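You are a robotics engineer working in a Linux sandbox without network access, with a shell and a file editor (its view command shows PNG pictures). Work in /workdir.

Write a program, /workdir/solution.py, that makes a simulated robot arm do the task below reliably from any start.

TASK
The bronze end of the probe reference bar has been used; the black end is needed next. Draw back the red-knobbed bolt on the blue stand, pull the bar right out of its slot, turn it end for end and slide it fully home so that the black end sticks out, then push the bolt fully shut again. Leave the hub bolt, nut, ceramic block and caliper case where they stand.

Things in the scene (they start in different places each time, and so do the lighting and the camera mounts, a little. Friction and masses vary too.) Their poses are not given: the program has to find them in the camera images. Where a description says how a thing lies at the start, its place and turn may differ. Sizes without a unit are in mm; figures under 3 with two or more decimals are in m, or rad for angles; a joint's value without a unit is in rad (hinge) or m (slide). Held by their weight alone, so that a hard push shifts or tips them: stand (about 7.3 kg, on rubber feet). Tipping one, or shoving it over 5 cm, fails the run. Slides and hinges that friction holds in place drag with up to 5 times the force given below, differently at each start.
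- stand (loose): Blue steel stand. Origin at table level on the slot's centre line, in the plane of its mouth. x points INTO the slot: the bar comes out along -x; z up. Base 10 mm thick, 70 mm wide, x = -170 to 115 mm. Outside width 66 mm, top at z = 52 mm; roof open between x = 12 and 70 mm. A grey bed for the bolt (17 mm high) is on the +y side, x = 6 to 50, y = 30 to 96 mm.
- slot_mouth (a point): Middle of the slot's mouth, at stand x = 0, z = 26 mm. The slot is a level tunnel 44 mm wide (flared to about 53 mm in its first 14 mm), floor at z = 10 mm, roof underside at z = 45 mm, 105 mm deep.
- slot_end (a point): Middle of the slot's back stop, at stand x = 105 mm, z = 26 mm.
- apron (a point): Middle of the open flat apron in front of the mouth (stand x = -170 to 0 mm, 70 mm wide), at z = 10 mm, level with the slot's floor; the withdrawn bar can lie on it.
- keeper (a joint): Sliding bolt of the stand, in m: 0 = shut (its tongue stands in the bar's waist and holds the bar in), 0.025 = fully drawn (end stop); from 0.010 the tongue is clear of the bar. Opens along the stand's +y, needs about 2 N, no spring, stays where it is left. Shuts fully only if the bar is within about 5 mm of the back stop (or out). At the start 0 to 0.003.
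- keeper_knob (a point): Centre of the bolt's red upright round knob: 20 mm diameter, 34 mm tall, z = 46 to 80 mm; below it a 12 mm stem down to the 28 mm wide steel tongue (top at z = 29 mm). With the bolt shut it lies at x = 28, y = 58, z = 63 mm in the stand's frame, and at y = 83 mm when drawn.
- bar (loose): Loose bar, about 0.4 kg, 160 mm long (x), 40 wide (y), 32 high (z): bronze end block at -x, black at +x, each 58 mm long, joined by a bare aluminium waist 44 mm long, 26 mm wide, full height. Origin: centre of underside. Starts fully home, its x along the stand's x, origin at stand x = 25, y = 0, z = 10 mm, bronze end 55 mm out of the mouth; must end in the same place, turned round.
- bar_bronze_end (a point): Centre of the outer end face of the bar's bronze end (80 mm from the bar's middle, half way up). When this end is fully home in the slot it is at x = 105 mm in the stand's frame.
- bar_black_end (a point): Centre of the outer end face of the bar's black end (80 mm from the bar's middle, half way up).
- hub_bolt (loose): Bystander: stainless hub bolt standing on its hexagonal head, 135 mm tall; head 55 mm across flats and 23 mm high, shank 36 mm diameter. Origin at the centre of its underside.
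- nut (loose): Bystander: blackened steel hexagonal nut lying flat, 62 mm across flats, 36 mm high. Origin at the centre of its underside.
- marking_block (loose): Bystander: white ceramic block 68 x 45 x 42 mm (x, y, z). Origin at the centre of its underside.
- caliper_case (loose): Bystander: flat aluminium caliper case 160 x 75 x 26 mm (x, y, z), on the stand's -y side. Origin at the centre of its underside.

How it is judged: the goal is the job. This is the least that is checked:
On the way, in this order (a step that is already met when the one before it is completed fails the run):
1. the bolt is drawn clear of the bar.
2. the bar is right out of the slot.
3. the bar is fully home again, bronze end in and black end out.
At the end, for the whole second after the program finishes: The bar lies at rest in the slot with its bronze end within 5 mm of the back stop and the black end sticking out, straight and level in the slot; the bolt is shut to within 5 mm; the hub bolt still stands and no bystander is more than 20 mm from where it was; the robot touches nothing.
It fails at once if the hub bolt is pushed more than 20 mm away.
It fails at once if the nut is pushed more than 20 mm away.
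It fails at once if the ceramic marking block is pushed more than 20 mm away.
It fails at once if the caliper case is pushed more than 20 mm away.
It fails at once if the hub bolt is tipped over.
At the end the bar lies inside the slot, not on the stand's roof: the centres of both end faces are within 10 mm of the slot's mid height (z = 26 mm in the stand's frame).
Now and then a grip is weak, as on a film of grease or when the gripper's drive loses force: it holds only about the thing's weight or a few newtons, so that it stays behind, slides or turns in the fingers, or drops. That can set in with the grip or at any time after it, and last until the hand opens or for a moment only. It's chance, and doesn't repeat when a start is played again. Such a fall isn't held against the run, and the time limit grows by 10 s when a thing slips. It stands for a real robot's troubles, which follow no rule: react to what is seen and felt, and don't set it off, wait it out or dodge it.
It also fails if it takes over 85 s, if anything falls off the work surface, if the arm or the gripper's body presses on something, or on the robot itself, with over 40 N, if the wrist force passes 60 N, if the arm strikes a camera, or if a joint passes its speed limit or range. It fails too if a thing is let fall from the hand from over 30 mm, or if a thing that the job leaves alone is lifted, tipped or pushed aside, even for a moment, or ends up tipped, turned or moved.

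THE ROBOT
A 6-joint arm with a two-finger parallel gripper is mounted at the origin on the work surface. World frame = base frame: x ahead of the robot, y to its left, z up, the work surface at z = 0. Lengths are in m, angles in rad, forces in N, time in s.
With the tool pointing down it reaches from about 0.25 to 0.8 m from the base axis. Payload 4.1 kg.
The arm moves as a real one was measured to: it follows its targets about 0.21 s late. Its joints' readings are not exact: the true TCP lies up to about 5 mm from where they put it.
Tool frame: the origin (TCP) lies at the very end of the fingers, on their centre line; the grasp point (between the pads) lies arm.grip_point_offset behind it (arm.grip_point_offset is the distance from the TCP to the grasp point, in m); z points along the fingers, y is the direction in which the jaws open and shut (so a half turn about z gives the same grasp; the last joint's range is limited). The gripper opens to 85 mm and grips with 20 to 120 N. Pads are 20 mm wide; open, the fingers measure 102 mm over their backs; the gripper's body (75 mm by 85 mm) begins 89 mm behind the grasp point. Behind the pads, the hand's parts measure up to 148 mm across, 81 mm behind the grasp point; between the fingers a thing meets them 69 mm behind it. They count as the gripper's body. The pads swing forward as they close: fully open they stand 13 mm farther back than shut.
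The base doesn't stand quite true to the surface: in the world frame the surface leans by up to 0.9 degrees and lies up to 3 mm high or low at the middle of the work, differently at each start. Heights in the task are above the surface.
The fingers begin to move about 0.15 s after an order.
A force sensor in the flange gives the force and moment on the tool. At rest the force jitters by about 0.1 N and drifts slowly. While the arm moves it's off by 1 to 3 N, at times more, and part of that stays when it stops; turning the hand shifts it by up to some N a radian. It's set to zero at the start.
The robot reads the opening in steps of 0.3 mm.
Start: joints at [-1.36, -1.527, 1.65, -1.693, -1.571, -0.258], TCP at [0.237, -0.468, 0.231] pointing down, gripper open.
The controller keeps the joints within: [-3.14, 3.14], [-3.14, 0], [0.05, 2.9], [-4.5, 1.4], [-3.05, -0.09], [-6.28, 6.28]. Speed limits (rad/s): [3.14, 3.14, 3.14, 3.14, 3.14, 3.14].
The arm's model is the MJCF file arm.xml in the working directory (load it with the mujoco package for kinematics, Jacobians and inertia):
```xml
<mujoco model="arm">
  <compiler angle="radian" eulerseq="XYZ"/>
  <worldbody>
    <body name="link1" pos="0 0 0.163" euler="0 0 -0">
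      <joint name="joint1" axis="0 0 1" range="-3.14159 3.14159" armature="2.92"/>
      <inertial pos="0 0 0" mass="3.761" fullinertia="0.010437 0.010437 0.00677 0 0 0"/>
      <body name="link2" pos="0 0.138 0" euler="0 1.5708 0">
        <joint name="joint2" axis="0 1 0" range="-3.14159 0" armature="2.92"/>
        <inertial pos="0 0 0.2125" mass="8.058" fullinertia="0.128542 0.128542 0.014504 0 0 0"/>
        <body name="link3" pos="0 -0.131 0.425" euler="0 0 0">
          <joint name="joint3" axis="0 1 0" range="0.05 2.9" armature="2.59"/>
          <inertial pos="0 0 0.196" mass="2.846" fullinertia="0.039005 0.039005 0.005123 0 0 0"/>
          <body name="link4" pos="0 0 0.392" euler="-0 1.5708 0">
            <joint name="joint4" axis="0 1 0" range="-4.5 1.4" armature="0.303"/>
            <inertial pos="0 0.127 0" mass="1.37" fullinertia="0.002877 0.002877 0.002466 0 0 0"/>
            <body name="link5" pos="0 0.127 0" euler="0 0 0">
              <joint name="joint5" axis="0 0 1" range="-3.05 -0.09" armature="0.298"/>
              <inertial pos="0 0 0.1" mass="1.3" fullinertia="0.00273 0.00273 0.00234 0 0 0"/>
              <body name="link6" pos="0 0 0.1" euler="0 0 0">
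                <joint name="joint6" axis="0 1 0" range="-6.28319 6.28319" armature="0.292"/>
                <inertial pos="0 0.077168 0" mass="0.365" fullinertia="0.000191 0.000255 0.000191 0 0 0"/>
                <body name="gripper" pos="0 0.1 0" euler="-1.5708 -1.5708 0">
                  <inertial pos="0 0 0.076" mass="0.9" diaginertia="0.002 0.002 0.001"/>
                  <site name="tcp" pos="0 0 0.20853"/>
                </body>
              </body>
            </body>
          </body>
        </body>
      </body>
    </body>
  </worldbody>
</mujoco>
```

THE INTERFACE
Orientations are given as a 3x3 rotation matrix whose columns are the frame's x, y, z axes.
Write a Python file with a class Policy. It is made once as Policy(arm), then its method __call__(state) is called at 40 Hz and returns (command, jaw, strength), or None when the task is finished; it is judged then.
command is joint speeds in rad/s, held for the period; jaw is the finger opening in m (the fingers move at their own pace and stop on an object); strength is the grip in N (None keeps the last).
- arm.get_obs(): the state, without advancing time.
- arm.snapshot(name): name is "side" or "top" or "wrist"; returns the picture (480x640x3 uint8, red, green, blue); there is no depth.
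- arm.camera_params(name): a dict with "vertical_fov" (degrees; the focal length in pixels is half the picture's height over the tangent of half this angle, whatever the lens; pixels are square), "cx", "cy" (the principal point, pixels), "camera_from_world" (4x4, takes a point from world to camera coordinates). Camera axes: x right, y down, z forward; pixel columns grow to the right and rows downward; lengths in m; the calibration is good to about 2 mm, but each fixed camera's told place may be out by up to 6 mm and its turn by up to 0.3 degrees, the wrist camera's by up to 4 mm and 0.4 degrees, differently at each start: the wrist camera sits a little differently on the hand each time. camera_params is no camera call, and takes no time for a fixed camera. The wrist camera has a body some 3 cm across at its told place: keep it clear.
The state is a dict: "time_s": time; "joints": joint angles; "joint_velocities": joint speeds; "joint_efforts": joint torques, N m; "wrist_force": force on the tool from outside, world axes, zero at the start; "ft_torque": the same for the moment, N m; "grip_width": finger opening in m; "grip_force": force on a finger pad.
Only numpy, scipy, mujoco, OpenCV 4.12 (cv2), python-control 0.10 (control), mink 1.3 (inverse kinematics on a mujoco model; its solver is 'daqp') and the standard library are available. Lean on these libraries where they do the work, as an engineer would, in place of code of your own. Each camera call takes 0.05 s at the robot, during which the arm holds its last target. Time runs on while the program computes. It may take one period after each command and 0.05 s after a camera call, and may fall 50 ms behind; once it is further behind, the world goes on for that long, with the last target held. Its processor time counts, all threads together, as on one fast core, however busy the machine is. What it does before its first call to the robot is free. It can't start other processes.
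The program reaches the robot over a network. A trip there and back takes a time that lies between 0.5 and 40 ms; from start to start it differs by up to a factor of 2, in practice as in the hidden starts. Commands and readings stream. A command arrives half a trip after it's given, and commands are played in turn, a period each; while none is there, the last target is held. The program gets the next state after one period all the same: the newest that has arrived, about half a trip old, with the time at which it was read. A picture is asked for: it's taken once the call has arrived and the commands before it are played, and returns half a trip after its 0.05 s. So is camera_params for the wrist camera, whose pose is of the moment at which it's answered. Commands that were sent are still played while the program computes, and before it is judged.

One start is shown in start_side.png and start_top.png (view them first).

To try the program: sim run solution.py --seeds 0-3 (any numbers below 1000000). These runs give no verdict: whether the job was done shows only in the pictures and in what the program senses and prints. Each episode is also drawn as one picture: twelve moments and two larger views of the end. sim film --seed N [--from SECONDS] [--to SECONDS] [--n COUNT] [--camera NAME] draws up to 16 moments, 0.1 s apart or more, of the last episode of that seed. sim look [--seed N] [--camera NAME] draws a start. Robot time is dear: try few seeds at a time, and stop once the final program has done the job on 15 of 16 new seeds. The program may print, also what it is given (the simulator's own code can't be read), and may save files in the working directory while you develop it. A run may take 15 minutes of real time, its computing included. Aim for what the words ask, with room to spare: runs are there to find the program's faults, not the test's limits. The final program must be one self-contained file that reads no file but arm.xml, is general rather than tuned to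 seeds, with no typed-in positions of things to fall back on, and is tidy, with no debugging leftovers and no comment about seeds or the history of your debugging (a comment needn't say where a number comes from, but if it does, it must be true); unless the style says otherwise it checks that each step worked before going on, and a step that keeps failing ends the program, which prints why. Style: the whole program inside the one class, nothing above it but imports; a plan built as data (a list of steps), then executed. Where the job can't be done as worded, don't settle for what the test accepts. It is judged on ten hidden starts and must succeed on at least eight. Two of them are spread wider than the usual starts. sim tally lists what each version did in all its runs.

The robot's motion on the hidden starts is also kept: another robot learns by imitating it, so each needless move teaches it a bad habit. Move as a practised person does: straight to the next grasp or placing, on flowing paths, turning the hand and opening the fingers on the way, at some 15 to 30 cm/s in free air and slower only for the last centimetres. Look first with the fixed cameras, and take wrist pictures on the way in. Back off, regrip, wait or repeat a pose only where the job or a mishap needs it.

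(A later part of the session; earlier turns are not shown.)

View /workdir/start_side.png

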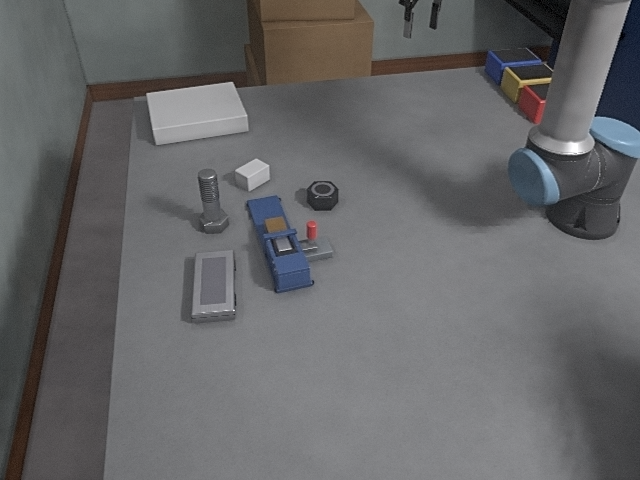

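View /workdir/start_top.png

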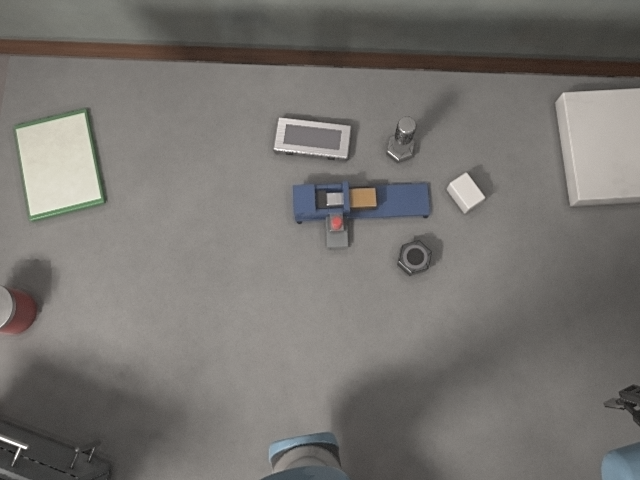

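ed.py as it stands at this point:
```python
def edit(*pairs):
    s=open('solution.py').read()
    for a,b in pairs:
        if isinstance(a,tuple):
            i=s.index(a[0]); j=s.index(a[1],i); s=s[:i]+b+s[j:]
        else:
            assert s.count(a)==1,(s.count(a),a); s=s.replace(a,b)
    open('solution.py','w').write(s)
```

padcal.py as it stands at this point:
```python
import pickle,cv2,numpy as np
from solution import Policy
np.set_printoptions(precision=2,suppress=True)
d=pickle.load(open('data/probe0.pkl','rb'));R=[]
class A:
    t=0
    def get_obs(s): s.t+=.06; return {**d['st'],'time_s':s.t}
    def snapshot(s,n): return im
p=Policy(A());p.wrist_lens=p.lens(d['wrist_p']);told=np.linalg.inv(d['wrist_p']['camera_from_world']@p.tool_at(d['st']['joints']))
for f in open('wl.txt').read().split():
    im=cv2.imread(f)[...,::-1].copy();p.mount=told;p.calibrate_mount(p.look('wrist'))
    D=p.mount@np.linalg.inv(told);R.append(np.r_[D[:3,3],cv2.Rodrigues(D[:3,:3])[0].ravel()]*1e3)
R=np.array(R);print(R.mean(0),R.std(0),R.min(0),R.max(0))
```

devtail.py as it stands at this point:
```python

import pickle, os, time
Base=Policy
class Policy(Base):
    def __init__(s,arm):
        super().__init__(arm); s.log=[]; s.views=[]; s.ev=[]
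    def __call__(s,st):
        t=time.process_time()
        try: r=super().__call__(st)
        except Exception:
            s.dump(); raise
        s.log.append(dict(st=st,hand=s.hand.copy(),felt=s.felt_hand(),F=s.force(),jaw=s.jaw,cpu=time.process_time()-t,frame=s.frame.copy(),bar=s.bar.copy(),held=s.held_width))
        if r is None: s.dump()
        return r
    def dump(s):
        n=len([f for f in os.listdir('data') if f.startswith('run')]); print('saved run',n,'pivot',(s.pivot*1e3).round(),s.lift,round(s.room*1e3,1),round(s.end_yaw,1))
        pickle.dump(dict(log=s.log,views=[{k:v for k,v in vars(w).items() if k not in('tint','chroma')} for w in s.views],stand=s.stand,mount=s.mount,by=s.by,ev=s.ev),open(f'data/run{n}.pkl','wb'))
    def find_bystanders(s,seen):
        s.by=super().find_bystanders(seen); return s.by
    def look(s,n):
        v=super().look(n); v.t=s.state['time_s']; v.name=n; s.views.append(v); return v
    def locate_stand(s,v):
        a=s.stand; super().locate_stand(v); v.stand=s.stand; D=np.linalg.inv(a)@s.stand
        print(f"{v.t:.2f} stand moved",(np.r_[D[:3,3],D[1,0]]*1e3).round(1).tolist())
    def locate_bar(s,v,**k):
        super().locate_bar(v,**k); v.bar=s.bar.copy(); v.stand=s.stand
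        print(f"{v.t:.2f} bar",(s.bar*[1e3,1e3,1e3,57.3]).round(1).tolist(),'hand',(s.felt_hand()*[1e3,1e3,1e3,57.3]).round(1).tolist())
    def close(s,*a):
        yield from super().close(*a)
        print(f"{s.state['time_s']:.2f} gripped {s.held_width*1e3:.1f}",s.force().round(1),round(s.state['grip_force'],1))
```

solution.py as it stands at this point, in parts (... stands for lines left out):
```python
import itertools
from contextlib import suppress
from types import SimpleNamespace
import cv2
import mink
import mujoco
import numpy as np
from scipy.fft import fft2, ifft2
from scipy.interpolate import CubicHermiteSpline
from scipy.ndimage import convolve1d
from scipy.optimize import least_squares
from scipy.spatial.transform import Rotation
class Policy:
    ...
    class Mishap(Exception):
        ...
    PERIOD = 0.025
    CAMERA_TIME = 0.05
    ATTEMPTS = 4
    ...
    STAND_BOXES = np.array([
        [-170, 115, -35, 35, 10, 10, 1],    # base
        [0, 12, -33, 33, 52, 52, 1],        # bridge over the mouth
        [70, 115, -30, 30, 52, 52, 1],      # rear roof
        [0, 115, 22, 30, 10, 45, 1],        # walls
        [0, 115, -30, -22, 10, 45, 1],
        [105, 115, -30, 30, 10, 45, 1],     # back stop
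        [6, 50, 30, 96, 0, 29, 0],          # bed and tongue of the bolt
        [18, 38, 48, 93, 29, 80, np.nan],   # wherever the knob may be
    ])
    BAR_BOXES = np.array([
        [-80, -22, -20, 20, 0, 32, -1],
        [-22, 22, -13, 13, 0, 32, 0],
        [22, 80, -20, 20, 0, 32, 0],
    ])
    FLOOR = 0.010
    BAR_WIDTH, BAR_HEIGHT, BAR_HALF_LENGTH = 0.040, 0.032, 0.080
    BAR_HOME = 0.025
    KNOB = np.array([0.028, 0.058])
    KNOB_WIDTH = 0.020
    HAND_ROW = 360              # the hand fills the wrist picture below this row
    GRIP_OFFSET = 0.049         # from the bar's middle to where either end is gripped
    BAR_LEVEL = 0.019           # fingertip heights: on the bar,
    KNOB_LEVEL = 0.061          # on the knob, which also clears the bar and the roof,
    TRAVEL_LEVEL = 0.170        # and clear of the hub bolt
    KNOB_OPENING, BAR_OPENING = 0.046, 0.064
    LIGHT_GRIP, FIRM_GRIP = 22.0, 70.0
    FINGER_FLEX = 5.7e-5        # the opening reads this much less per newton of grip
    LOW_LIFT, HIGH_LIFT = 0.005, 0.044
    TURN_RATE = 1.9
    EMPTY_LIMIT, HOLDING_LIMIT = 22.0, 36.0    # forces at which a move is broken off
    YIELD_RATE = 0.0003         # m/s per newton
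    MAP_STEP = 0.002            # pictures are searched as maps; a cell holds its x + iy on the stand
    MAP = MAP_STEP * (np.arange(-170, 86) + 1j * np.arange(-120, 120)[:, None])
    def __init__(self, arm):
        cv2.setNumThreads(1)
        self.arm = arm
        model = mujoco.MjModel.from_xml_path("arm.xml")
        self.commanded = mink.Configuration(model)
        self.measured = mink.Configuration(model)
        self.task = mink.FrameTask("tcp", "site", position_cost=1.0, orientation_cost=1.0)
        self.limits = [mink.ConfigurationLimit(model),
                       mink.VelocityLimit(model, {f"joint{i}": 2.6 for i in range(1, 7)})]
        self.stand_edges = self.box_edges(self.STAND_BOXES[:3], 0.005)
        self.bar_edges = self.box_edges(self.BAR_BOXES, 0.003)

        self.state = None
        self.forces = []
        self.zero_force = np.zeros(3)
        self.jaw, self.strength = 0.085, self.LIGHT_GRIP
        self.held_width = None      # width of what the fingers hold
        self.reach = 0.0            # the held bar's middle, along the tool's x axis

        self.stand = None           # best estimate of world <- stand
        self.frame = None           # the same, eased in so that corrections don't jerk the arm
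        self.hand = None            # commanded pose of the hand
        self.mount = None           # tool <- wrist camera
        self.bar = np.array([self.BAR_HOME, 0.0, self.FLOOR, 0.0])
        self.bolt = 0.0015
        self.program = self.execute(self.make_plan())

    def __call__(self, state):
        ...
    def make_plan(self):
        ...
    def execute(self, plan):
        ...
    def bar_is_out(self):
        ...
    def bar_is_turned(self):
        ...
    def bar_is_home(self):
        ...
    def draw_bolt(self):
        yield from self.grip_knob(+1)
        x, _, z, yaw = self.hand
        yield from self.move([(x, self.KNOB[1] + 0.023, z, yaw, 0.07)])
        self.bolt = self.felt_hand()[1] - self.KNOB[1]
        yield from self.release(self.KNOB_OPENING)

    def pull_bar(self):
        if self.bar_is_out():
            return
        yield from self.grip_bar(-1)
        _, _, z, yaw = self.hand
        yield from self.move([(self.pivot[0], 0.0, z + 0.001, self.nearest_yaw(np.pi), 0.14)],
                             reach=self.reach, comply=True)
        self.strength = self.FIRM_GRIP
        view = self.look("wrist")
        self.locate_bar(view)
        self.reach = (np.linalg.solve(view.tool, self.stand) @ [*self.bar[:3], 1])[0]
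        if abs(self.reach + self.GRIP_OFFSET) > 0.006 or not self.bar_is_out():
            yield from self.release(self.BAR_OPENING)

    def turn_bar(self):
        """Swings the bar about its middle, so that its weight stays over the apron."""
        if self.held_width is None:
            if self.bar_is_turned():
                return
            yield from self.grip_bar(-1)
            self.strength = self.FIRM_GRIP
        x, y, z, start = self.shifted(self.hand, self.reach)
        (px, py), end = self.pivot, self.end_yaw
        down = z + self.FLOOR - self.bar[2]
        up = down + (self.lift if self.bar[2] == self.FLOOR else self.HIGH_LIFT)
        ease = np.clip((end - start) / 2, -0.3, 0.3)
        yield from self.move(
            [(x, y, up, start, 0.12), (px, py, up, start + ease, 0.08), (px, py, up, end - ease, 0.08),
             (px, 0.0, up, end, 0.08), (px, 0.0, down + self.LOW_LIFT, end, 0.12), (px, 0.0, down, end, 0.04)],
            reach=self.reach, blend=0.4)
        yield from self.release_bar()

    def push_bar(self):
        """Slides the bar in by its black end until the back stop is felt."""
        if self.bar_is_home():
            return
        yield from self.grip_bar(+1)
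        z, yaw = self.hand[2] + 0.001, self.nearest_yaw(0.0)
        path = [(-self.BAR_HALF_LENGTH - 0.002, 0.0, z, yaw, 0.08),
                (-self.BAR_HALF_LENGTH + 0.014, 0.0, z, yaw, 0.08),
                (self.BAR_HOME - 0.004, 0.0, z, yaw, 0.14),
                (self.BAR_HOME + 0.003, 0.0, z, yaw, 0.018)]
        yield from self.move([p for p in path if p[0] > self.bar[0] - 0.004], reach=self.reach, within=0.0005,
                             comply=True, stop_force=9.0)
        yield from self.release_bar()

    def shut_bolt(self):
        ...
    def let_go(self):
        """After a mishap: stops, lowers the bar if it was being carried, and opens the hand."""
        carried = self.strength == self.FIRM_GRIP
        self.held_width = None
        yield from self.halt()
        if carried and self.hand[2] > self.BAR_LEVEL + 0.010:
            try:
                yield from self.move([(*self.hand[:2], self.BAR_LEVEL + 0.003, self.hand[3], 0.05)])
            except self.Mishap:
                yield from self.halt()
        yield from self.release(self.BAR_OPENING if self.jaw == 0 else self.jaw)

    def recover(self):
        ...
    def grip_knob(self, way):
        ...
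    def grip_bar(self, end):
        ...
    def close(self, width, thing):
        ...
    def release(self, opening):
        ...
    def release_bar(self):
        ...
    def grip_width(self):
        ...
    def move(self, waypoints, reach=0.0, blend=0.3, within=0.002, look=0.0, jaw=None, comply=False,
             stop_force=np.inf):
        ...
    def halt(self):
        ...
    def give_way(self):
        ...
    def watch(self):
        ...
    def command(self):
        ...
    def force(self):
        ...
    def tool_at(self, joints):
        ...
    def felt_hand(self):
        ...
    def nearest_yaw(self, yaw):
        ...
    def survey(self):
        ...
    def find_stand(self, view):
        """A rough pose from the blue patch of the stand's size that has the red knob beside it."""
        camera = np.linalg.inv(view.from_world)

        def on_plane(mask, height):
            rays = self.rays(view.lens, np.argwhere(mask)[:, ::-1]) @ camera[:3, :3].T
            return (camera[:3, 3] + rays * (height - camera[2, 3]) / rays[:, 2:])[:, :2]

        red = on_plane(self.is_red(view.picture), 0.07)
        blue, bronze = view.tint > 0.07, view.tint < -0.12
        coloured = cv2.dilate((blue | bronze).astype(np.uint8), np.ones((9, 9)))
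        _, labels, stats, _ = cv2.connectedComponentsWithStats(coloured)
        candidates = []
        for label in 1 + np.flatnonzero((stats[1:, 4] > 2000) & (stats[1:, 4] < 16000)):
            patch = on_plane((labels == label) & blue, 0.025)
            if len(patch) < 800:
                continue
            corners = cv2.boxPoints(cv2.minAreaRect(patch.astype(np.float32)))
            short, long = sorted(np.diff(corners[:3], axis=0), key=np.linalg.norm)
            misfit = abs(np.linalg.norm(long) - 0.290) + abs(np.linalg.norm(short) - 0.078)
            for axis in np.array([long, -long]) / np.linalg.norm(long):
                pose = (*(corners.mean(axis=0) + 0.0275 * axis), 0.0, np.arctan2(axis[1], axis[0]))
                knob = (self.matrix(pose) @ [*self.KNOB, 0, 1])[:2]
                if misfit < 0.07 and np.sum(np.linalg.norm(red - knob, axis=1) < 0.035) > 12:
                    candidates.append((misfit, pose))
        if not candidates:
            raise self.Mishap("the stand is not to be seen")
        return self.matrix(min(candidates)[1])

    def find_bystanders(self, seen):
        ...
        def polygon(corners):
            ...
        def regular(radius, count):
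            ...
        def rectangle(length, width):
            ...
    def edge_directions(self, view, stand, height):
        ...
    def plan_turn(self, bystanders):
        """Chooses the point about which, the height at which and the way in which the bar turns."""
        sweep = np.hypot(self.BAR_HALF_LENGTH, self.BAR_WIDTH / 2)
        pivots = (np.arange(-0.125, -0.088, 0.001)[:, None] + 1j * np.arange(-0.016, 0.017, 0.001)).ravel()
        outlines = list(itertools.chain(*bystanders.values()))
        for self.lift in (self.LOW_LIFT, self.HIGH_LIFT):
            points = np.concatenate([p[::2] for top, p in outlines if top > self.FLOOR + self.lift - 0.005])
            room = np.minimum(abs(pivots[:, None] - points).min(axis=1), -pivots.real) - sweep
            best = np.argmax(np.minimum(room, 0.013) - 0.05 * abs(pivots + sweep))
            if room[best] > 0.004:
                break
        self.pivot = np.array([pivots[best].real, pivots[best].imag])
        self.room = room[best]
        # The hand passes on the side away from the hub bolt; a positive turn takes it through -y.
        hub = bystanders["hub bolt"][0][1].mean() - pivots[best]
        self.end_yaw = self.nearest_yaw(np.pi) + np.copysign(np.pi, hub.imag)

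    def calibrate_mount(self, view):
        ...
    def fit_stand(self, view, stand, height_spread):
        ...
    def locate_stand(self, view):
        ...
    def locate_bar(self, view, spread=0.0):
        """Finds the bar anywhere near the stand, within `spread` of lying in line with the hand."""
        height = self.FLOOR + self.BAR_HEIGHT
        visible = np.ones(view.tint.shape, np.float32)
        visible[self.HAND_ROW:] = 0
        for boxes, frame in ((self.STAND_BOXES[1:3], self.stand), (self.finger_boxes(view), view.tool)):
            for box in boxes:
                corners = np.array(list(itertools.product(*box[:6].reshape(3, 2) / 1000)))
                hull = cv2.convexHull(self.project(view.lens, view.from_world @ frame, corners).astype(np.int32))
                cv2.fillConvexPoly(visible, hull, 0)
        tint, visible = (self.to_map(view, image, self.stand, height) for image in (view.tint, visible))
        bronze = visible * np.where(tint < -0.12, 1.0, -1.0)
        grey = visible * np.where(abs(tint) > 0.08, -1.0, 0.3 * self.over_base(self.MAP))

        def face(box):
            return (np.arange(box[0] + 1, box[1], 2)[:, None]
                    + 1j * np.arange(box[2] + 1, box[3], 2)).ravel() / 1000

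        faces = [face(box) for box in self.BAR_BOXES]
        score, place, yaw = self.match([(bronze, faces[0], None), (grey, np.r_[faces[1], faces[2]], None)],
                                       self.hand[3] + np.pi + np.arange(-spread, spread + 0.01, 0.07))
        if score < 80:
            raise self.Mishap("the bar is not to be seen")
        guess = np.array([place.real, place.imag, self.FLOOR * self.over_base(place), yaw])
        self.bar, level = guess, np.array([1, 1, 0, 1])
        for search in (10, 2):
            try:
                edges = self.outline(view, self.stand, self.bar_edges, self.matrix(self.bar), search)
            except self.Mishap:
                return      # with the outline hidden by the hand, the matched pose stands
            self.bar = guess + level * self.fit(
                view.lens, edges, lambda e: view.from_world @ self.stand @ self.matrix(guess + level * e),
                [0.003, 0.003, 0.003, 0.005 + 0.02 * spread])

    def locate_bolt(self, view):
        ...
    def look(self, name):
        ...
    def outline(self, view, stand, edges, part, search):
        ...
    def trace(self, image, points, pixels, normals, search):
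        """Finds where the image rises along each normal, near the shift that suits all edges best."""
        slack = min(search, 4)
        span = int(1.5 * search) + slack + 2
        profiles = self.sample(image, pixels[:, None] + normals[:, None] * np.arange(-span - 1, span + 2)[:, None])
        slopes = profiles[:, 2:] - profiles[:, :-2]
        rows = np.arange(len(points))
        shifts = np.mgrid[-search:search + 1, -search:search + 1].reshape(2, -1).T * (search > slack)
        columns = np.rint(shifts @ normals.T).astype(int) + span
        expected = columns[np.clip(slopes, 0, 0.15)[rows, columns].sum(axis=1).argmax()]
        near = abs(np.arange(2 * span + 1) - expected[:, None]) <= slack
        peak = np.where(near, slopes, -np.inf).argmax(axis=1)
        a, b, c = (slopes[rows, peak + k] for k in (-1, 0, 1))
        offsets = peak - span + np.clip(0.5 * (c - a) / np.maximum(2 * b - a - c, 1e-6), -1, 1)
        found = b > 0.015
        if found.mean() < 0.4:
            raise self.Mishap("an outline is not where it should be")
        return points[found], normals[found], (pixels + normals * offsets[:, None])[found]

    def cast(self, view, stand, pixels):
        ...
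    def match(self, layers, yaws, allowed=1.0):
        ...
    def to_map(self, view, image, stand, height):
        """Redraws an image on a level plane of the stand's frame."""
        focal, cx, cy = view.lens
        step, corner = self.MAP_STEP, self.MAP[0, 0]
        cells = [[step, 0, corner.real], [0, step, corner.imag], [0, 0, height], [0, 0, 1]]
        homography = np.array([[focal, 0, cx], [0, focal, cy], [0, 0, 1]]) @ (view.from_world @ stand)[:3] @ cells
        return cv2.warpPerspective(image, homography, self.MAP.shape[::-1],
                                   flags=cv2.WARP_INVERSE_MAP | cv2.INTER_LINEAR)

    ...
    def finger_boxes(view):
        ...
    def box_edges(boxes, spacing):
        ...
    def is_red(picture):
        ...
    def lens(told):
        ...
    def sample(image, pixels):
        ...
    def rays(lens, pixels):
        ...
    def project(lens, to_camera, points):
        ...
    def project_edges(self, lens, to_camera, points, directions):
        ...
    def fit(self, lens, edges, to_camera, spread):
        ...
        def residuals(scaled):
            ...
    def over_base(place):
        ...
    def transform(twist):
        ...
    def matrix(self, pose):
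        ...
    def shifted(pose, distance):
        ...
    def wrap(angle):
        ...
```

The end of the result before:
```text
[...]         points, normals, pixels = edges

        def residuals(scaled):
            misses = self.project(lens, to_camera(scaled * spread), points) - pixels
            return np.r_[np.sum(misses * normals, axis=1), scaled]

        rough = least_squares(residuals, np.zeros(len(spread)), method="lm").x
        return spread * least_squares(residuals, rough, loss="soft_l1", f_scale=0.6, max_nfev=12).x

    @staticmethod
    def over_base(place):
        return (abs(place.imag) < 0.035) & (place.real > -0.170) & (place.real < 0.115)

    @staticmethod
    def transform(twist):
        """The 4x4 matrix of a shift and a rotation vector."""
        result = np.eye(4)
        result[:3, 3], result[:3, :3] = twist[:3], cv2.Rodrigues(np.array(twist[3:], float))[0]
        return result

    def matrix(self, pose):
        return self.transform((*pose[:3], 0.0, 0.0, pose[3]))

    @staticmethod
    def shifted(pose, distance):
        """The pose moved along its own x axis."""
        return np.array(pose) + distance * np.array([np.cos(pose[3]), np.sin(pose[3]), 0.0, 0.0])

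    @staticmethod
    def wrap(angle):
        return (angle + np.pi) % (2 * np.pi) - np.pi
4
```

```bash
cd /workdir; python - <<'E'
from ed import edit
edit(
("view.tint > 0.07,","view.tint > 0.055,"),
("        self.room = room[best]\n",""),
("        self.bar = np.array([self.BAR_HOME, 0.0, self.FLOOR, 0.0])\n        self.bolt = 0.0015\n",
 "        self.wrist_lens = None\n        self.pivot = self.lift = self.end_yaw = None    # how the bar is to be turned\n        self.bar = np.array([self.BAR_HOME, 0.0, self.FLOOR, 0.0])\n        self.bolt = 0.0015          # the bolt's travel from shut\n"),
('''        yield from self.release(self.BAR_OPENING if self.jaw == 0 else self.jaw)
''','''        if self.jaw == 0:
            yield from self.release(self.BAR_OPENING)
        for _ in range(20):
            if np.linalg.norm(self.force()) < 10:
                break
            self.hand = self.hand + self.give_way()
            yield self.command()
'''),
('"""After a mishap: stops, lowers the bar if it was being carried, and opens the hand."""','"""After a mishap: stops, lowers a carried bar, opens the hand and eases off any contact."""'),
('''        yield from self.move(
            [(x, y, up, start, 0.12), (px, py, up, start + ease, 0.08), (px, py, up, end - ease, 0.08),
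             (px, 0.0, up, end, 0.08), (px, 0.0, down + self.LOW_LIFT, end, 0.12), (px, 0.0, down, end, 0.04)],
            reach=self.reach, blend=0.4)
''','''        path = [(x, y, up, start, 0.12), (px, py, up, start + ease, 0.08),
                (px, py, up, end - ease, 0.08), (px, 0.0, up, end, 0.08),
                (px, 0.0, down + self.LOW_LIFT, end, 0.12), (px, 0.0, down, end, 0.04)]
        yield from self.move(path, reach=self.reach, blend=0.4)
'''),
('''reach=self.reach, within=0.0005,
                             comply=True''','''reach=self.reach,
                             within=0.0005, comply=True'''),
('''                hull = cv2.convexHull(self.project(view.lens, view.from_world @ frame, corners).astype(np.int32))
                cv2.fillConvexPoly(visible, hull, 0)
''','''                pixels = self.project(view.lens, view.from_world @ frame, corners)
                cv2.fillConvexPoly(visible, cv2.convexHull(pixels.astype(np.int32)), 0)
'''),
('''        profiles = self.sample(image, pixels[:, None] + normals[:, None] * np.arange(-span - 1, span + 2)[:, None])
''','''        steps = np.arange(-span - 1, span + 2)[:, None]
        profiles = self.sample(image, pixels[:, None] + normals[:, None] * steps)
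'''),
('''        homography = np.array([[focal, 0, cx], [0, focal, cy], [0, 0, 1]]) @ (view.from_world @ stand)[:3] @ cells
''','''        intrinsics = np.array([[focal, 0, cx], [0, focal, cy], [0, 0, 1]])
        homography = intrinsics @ (view.from_world @ stand)[:3] @ cells
'''),
('''    def pull_bar(self):
''','''    def pull_bar(self):
        """Pulls the bar onto the apron and keeps hold of it, unless it slid in the fingers."""
'''),
)
E
sed -i 's/,round(s.room\*1e3,1)//' devtail.py
python - <<'E'
import pickle,cv2,numpy as np
from solution import Policy
d=pickle.load(open('data/probe0.pkl','rb'))
class A:
    def get_obs(s): return d['st']
    def snapshot(s,n): return im
    def camera_params(s,n): return d['top_p']
p=Policy(A());R=[]
for f in open('tl.txt').read().split():
    im=cv2.imread(f)[...,::-1].copy();v=p.look('top')
    S0=p.find_stand(v);S=p.fit_stand(v,S0,1e-6);p.hand=np.array([0,0,0,-3.]);p.plan_turn(p.find_bystanders([(v,S)]))
    R.append([np.arctan2(S[1,0],S[0,0]),np.linalg.norm((S-S0)[:2,3])*1e3,p.lift>.01])
R=np.array(R);print(len(R),R.min(0),R.max(0),R[:,2].sum())
E
sed -n '/--- motion/,/def calibrate_mount/p' solution.py; sim run solution.py --seeds 1000-1003
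```

```text
96 [0.89565091 1.38623836 0.        ] [2.22135522 5.80111692 1.        ] 1.0
    # ------------------------------------------------------------------ motion

    def move(self, waypoints, reach=0.0, blend=0.3, within=0.002, look=0.0, jaw=None, comply=False,
             stop_force=np.inf):
        """Follows (x, y, z, yaw, speed) waypoints on one rounded path, watching force and grip.

        The waypoints are for a point `reach` ahead of the fingers, and the move ends when the arm,
        which follows late, is `within` reach of the last. `look` is a distance from the goal at
        which to take a wrist picture, and `jaw` is (such a distance, a new opening). With `comply`
        the hand gives way to sideways and vertical forces. The last leg ends early if it
        meets `stop_force`.
        """
        waypoints = np.array(waypoints)
        poses = np.vstack([self.shifted(self.hand, reach), waypoints[:, :4]])
        legs = np.diff(poses, axis=0)
        lengths = np.linalg.norm(legs[:, :3], axis=1)
        durations = np.maximum(lengths / waypoints[:, 4], abs(legs[:, 3]) / self.TURN_RATE)
        times = np.r_[0, np.cumsum(durations + 1e-6)]
        ticks = np.arange(-blend / 2 + 2 * self.PERIOD, times[-1] + blend / 2, self.PERIOD)
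        window = np.hanning(2 * round(blend / 2 / self.PERIOD) + 1)
        path = np.column_stack([np.interp(ticks, times, column) for column in poses.T])
        path = convolve1d(path, window / window.sum(), axis=0, mode="nearest")

        give = np.zeros(4)
        for tick, pose in enumerate([*path, *[poses[-1]] * 16]):
            if tick >= len(path) and np.linalg.norm((self.felt_hand() - self.hand) * [1, 1, 1, 0.1]) < within:
                break
            if comply:
                give += self.give_way()
            self.hand = self.shifted(pose + give, -reach)
            yield self.command()
            self.watch()
            remaining = np.linalg.norm((poses[-1] - pose)[:3])
            if remaining < lengths[-1] and -self.force() @ legs[-1, :3] / lengths[-1] > stop_force:
                yield from self.halt()
                break
            if jaw and remaining < jaw[0]:
                self.jaw = jaw[1]
            if remaining < look:
                look = 0.0
                self.locate_stand(self.look("wrist"))

    def halt(self):
        """Takes the target back to where the arm really is."""
        for self.hand in np.linspace(self.hand, self.felt_hand(), 3)[1:]:
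            yield self.command()

    def give_way(self):
        """One period's shift of the hand that eases a sideways or vertical force."""
        force = self.force()
        return self.YIELD_RATE * self.PERIOD * np.r_[0, (force - np.clip(force, -4, 4))[1:], 0]

    def watch(self):
        push = np.linalg.norm(self.force())
        if push > (self.EMPTY_LIMIT if self.held_width is None else self.HOLDING_LIMIT):
            raise self.Mishap(f"the hand met {push:.0f} N")
        if self.held_width is not None and abs(self.grip_width() - self.held_width) > 0.003:
            raise self.Mishap("the grip was lost")

    def command(self):
        """One period's order: the joint speeds that take the target to the hand's pose."""
        change = np.linalg.inv(self.frame) @ self.stand
        twist = np.r_[change[:3, 3], Rotation.from_matrix(change[:3, :3]).as_rotvec()]
        self.frame = self.frame @ self.transform(0.2 * twist)
        target = self.frame @ self.matrix(self.hand) @ np.diag([1.0, -1.0, -1.0, 1.0])
        self.task.set_target(mink.SE3.from_matrix(target))
        speeds = mink.solve_ik(self.commanded, [self.task], self.PERIOD, "daqp", 1e-9,
                               limits=self.limits)
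        self.commanded.integrate_inplace(speeds, self.PERIOD)
        return speeds, self.jaw, self.strength

    def force(self):
        """The force on the hand since it last gripped or let go, in the stand's axes."""
        return (np.mean(self.forces[-2:], axis=0) - self.zero_force) @ self.frame[:3, :3]

    def tool_at(self, joints):
        self.measured.update(joints)
        return self.measured.get_transform_frame_to_world("tcp", "site").as_matrix()

    def felt_hand(self):
        """The hand's pose according to the joint readings."""
        tool = np.linalg.inv(self.frame) @ self.tool_at(self.state["joints"])
        return np.r_[tool[:3, 3], self.nearest_yaw(np.arctan2(tool[1, 0], tool[0, 0]))]

    def nearest_yaw(self, yaw):
        return self.hand[3] + self.wrap(yaw - self.hand[3])

    # ------------------------------------------------------------------ first look

    def survey(self):
        """Finds the stand and the bystanders, plans the turn and calibrates the wrist camera."""
        self.commanded.update(self.state["joints"])
        tool = self.tool_at(self.state["joints"])
        told = self.arm.camera_params("wrist")
        self.wrist_lens = self.lens(told)
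        self.mount = np.linalg.inv(told["camera_from_world"] @ tool)
        top, side, wrist = (self.look(name) for name in ("top", "side", "wrist"))

        self.stand = self.frame = self.fit_stand(top, self.find_stand(top), 1e-6)
        seen = [(top, self.stand)]
        with suppress(self.Mishap):     # the top camera will do alone
            seen.append((side, self.fit_stand(side, self.stand, 1e-6)))
        self.hand = np.zeros(4)
        self.hand = self.felt_hand()
        self.plan_turn(self.find_bystanders(seen))
        with suppress(self.Mishap):     # failing this, the told mount is used
            self.calibrate_mount(wrist)

    def find_stand(self, view):
        """A rough pose from the blue patch of the stand's size that has the red knob beside it."""
        camera = np.linalg.inv(view.from_world)

        def on_plane(mask, height):
            rays = self.rays(view.lens, np.argwhere(mask)[:, ::-1]) @ camera[:3, :3].T
            return (camera[:3, 3] + rays * (height - camera[2, 3]) / rays[:, 2:])[:, :2]

        red = on_plane(self.is_red(view.picture), 0.07)
        blue, bronze = view.tint > 0.055, view.tint < -0.12
        coloured = cv2.dilate((blue | bronze).astype(np.uint8), np.ones((9, 9)))
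        _, labels, stats, _ = cv2.connectedComponentsWithStats(coloured)
        candidates = []
        for label in 1 + np.flatnonzero((stats[1:, 4] > 2000) & (stats[1:, 4] < 16000)):
            patch = on_plane((labels == label) & blue, 0.025)
            if len(patch) < 800:
                continue
            corners = cv2.boxPoints(cv2.minAreaRect(patch.astype(np.float32)))
            short, long = sorted(np.diff(corners[:3], axis=0), key=np.linalg.norm)
            misfit = abs(np.linalg.norm(long) - 0.290) + abs(np.linalg.norm(short) - 0.078)
            for axis in np.array([long, -long]) / np.linalg.norm(long):
                pose = (*(corners.mean(axis=0) + 0.0275 * axis), 0.0, np.arctan2(axis[1], axis[0]))
                knob = (self.matrix(pose) @ [*self.KNOB, 0, 1])[:2]
                if misfit < 0.07 and np.sum(np.linalg.norm(red - knob, axis=1) < 0.035) > 12:
                    candidates.append((misfit, pose))
        if not candidates:
            raise self.Mishap("the stand is not to be seen")
        return self.matrix(min(candidates)[1])

    def find_bystanders(self, seen):
        """Each bystander's level outlines as (height, points), by matching both fixed pictures."""
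        def polygon(corners):
            sides = [np.linspace(a, b, int(abs(b - a) / 0.001), endpoint=False)
                     for a, b in zip(corners, np.roll(corners, -1))]
            return np.concatenate(sides)

        def regular(radius, count):
            return polygon(radius * np.exp(2j * np.pi * np.arange(count) / count))

        def rectangle(length, width):
            return polygon(np.array([1, -1, -1, 1]) * length / 2 + np.array([1j, 1j, -1j, -1j]) * width / 2)

        shapes = {  # outlines, symmetry and search step in degrees; the most distinct shapes first
            "case": ([(0.026, rectangle(0.160, 0.075))], 180, 3),
            "block": ([(0.042, rectangle(0.068, 0.045))], 180, 6),
            "nut": ([(0.036, regular(0.0358, 6)), (0.036, regular(0.018, 24))], 60, 7.5),
            "hub bolt": ([(0.135, regular(0.018, 24)), (0.023, regular(0.0318, 6))], 60, 10),
        }
        found, free = {}, np.ones(self.MAP.shape)
        for name, (outlines, symmetry, step) in shapes.items():
            layers = []
            for height, points in outlines:
                field = sum(self.edge_directions(view, stand, height) for view, stand in seen)
                along = np.roll(points, -1) - points
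                layers.append((field, points, -(along / abs(along)) ** 2 / len(points)))
            _, place, yaw = self.match(layers, np.radians(np.arange(0, symmetry, step)), free)
            found[name] = [(height, place + points * np.exp(1j * yaw)) for height, points in outlines]
            free[abs(self.MAP - place) < 0.055] = 0
        return found

    def edge_directions(self, view, stand, height):
        """A map of the edges at one height: complex, with twice the gradient's angle."""
        grey = self.to_map(view, view.picture, stand, height).mean(axis=2, dtype=np.float32)
        level = np.log(grey + 20)
        gradient = cv2.Sobel(level, -1, 1, 0) + 1j * cv2.Sobel(level, -1, 0, 1)
        field = gradient ** 2 / (abs(gradient) ** 2 + 0.4 ** 2)
        field[abs(self.to_map(view, view.tint, stand, height)) > 0.08] = 0
        return field

    def plan_turn(self, bystanders):
        """Chooses the point about which, the height at which and the way in which the bar turns."""
        sweep = np.hypot(self.BAR_HALF_LENGTH, self.BAR_WIDTH / 2)
        pivots = (np.arange(-0.125, -0.088, 0.001)[:, None] + 1j * np.arange(-0.016, 0.017, 0.001)).ravel()
        outlines = list(itertools.chain(*bystanders.values()))
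        for self.lift in (self.LOW_LIFT, self.HIGH_LIFT):
            points = np.concatenate([p[::2] for top, p in outlines if top > self.FLOOR + self.lift - 0.005])
            room = np.minimum(abs(pivots[:, None] - points).min(axis=1), -pivots.real) - sweep
            best = np.argmax(np.minimum(room, 0.013) - 0.05 * abs(pivots + sweep))
            if room[best] > 0.004:
                break
        self.pivot = np.array([pivots[best].real, pivots[best].imag])
        # The hand passes on the side away from the hub bolt; a positive turn takes it through -y.
        hub = bystanders["hub bolt"][0][1].mean() - pivots[best]
        self.end_yaw = self.nearest_yaw(np.pi) + np.copysign(np.pi, hub.imag)

    def calibrate_mount(self, view):
seed 1000: ran (20.21 s, 0.19 s of it while the program computed)
  peaks (forces smoothed over 0.04 s; joint_speed as a share of its limit): {'wrist_N': 28.66, 'joint_speed': 0.67}
  printed:
    Done: the bar is seen 0.0 mm from the back stop and the bolt 0.0 mm from shut.
seed 1001: ran (19.12 s, 0.19 s of it while the program computed)
  peaks (forces smoothed over 0.04 s; joint_speed as a share of its limit): {'wrist_N': 22.27, 'joint_speed': 0.62}
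  printed:
    Done: the bar is seen -0.5 mm from the back stop and the bolt -0.4 mm from shut.
seed 1002: ran (19.71 s, 0.18 s of it while the program computed)
  peaks (forces smoothed over 0.04 s; joint_speed as a share of its limit): {'wrist_N': 26.53, 'joint_speed': 0.58}
  printed:
    Done: the bar is seen -0.2 mm from the back stop and the bolt 0.0 mm from shut.
seed 1003: ran (19.68 s, 0.18 s of it while the program computed)
  peaks (forces smoothed over 0.04 s; joint_speed as a share of its limit): {'wrist_N': 26.83, 'joint_speed': 0.6}
  printed:
    Done: the bar is seen 0.0 mm from the back stop and the bolt 0.2 mm from shut.
seed 1000 drawn, picture: /workdir/pics/film_31_1000.png
seed 1001 drawn, picture: /workdir/pics/film_31_1001.png
seed 1002 drawn, picture: /workdir/pics/film_31_1002.png
seed 1003 drawn, picture: /workdir/pics/film_31_1003.png
4 run
```

```bash
cd /workdir; sim run solution.py --seeds 1004-1009 | grep -v drawn; sim tally | tail -3
```

```text
seed 1004: ran (19.87 s, 0.19 s of it while the program computed)
  peaks (forces smoothed over 0.04 s; joint_speed as a share of its limit): {'wrist_N': 27.55, 'joint_speed': 0.58}
  printed:
    Done: the bar is seen -0.5 mm from the back stop and the bolt 0.1 mm from shut.
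seed 1005: ran (19.86 s, 0.18 s of it while the program computed)
  peaks (forces smoothed over 0.04 s; joint_speed as a share of its limit): {'wrist_N': 24.75, 'joint_speed': 0.59}
  printed:
    Done: the bar is seen -0.4 mm from the back stop and the bolt 0.1 mm from shut.
seed 1006: ran (20.25 s, 0.18 s of it while the program computed)
  peaks (forces smoothed over 0.04 s; joint_speed as a share of its limit): {'wrist_N': 27.97, 'joint_speed': 0.55}
  printed:
    Done: the bar is seen -0.3 mm from the back stop and the bolt 0.8 mm from shut.
seed 1007: ran (19.64 s, 0.19 s of it while the program computed)
  peaks (forces smoothed over 0.04 s; joint_speed as a share of its limit): {'wrist_N': 27.99, 'joint_speed': 0.67}
  printed:
    Done: the bar is seen 0.2 mm from the back stop and the bolt 1.0 mm from shut.
seed 1008: ran (21.38 s, 0.16 s of it while the program computed)
  peaks (forces smoothed over 0.04 s; joint_speed as a share of its limit): {'wrist_N': 29.64, 'joint_speed': 0.61}
  printed:
    13.8 s: could not slide the bar home: it fell short.
    Done: the bar is seen -0.1 mm from the back stop and the bolt 0.8 mm from shut.
seed 1009: ran (19.37 s, 0.16 s of it while the program computed)
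  peaks (forces smoothed over 0.04 s; joint_speed as a share of its limit): {'wrist_N': 30.18, 'joint_speed': 0.66}
  printed:
    Done: the bar is seen -0.2 mm from the back stop and the bolt 0.2 mm from shut.
6 run
version 10, dev.py: 1 runs, on seeds 40; peak wrist force 22 N, highest fall 0 mm, largest shift of a thing to be left alone 0 mm
version 11, dev.py: 1 runs, on seeds 22; peak wrist force 26 N, highest fall 1 mm, largest shift of a thing to be left alone 0 mm
version 12, solution.py as it stands: 10 runs, on seeds 1000-1009; peak wrist force 30 N, highest fall 0 mm, largest shift of a thing to be left alone 0 mm
```

```bash
cd /workdir; sim film --seed 1008 --from 12 --to 16 --n 12 --camera wrist | tee o.txt; cp $(grep -o '/workdir/pics/.*png' o.txt) f.png; sim run solution.py --seeds 1010-1015 | grep -v drawn; sim tally | tail -1
python - <<'E'
import cv2,glob,numpy as np
T=[]
for s in range(1000,1016):
    im=cv2.imread(sorted(glob.glob(f'/workdir/pics/film_*_{s}.png'))[0]);t=np.hstack([im[775:1045,190:440],cv2.resize(im[450:675,900:1200][20:200,20:220],(230,270))]).copy()
    cv2.putText(t,str(s),(3,15),0,.5,(0,255,255));T.append(t)
cv2.imwrite('/workdir/m.png',np.vstack([np.hstack(T[i:i+4]) for i in range(0,16,4)]))
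E
```

View /workdir/f.png

View /workdir/m.png

```text
picture: /workdir/pics/part_0_1008.png
seed 1010: ran (19.7 s, 0.2 s of it while the program computed)
  peaks (forces smoothed over 0.04 s; joint_speed as a share of its limit): {'wrist_N': 26.95, 'joint_speed': 0.65}
  printed:
    Done: the bar is seen -0.3 mm from the back stop and the bolt 1.2 mm from shut.
seed 1011: ran (19.76 s, 0.19 s of it while the program computed)
  peaks (forces smoothed over 0.04 s; joint_speed as a share of its limit): {'wrist_N': 27.86, 'joint_speed': 0.68}
  printed:
    Done: the bar is seen -0.7 mm from the back stop and the bolt -0.2 mm from shut.
seed 1012: ran (20.21 s, 0.19 s of it while the program computed)
  peaks (forces smoothed over 0.04 s; joint_speed as a share of its limit): {'wrist_N': 24.39, 'joint_speed': 0.65}
  printed:
    Done: the bar is seen -0.2 mm from the back stop and the bolt -0.2 mm from shut.
seed 1013: ran (19.67 s, 0.19 s of it while the program computed)
  peaks (forces smoothed over 0.04 s; joint_speed as a share of its limit): {'wrist_N': 25.41, 'joint_speed': 0.59}
  printed:
    Done: the bar is seen -0.4 mm from the back stop and the bolt -0.7 mm from shut.
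seed 1014: ran (19.56 s, 0.17 s of it while the program computed)
  peaks (forces smoothed over 0.04 s; joint_speed as a share of its limit): {'wrist_N': 28.69, 'joint_speed': 0.62}
  printed:
    Done: the bar is seen -0.1 mm from the back stop and the bolt -0.5 mm from shut.
seed 1015: ran (20.28 s, 0.18 s of it while the program computed)
  peaks (forces smoothed over 0.04 s; joint_speed as a share of its limit): {'wrist_N': 23.68, 'joint_speed': 0.66}
  printed:
    Done: the bar is seen -0.5 mm from the back stop and the bolt 0.5 mm from shut.
6 run
version 12, solution.py as it stands: 16 runs, on seeds 1000-1015; peak wrist force 30 N, highest fall 0 mm, largest shift of a thing to be left alone 0 mm
```

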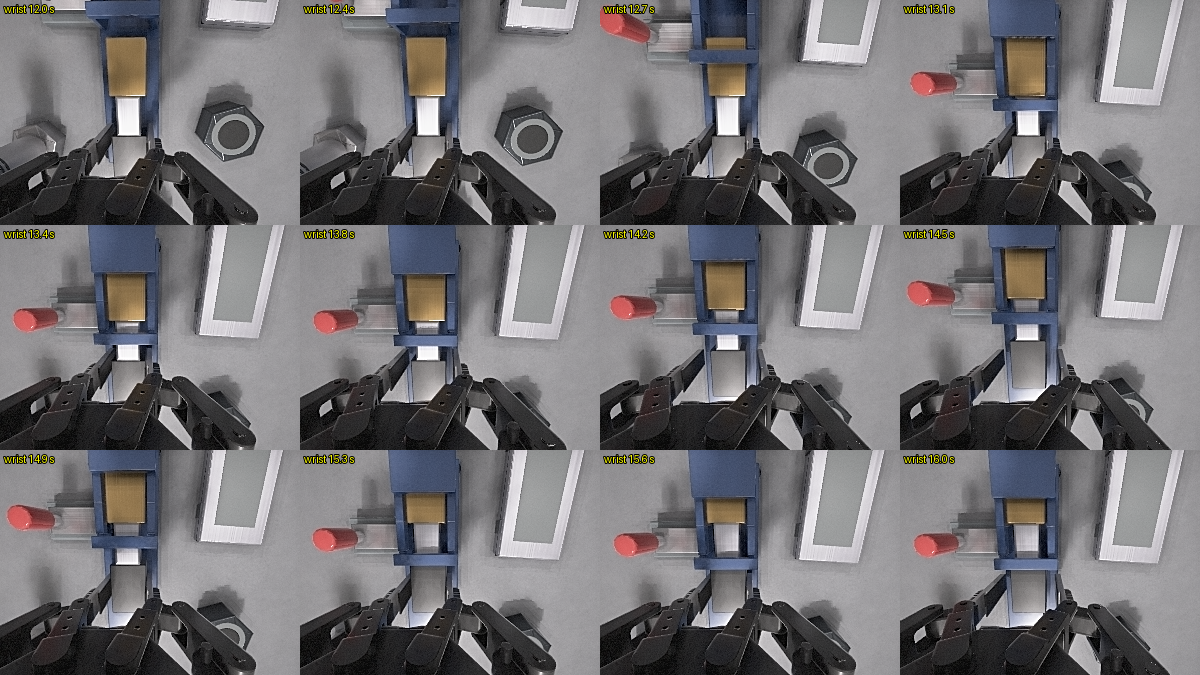

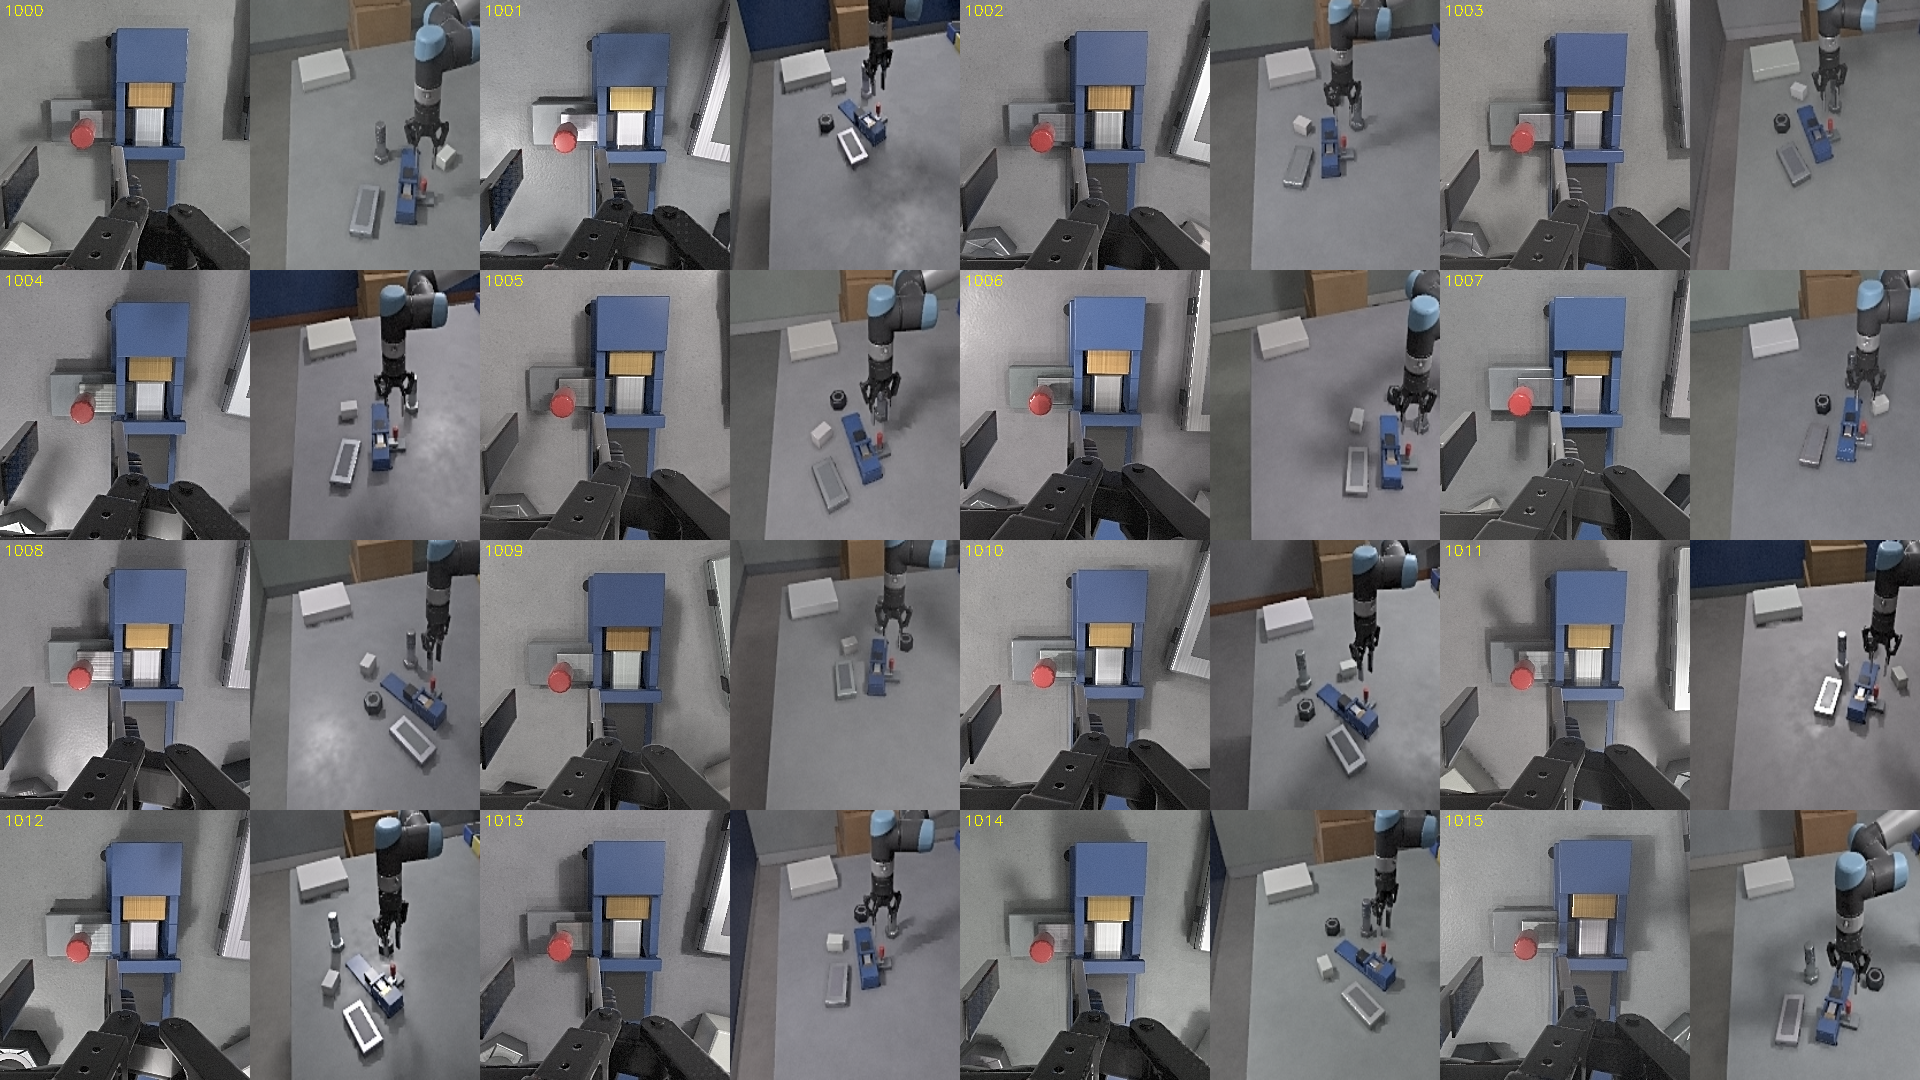

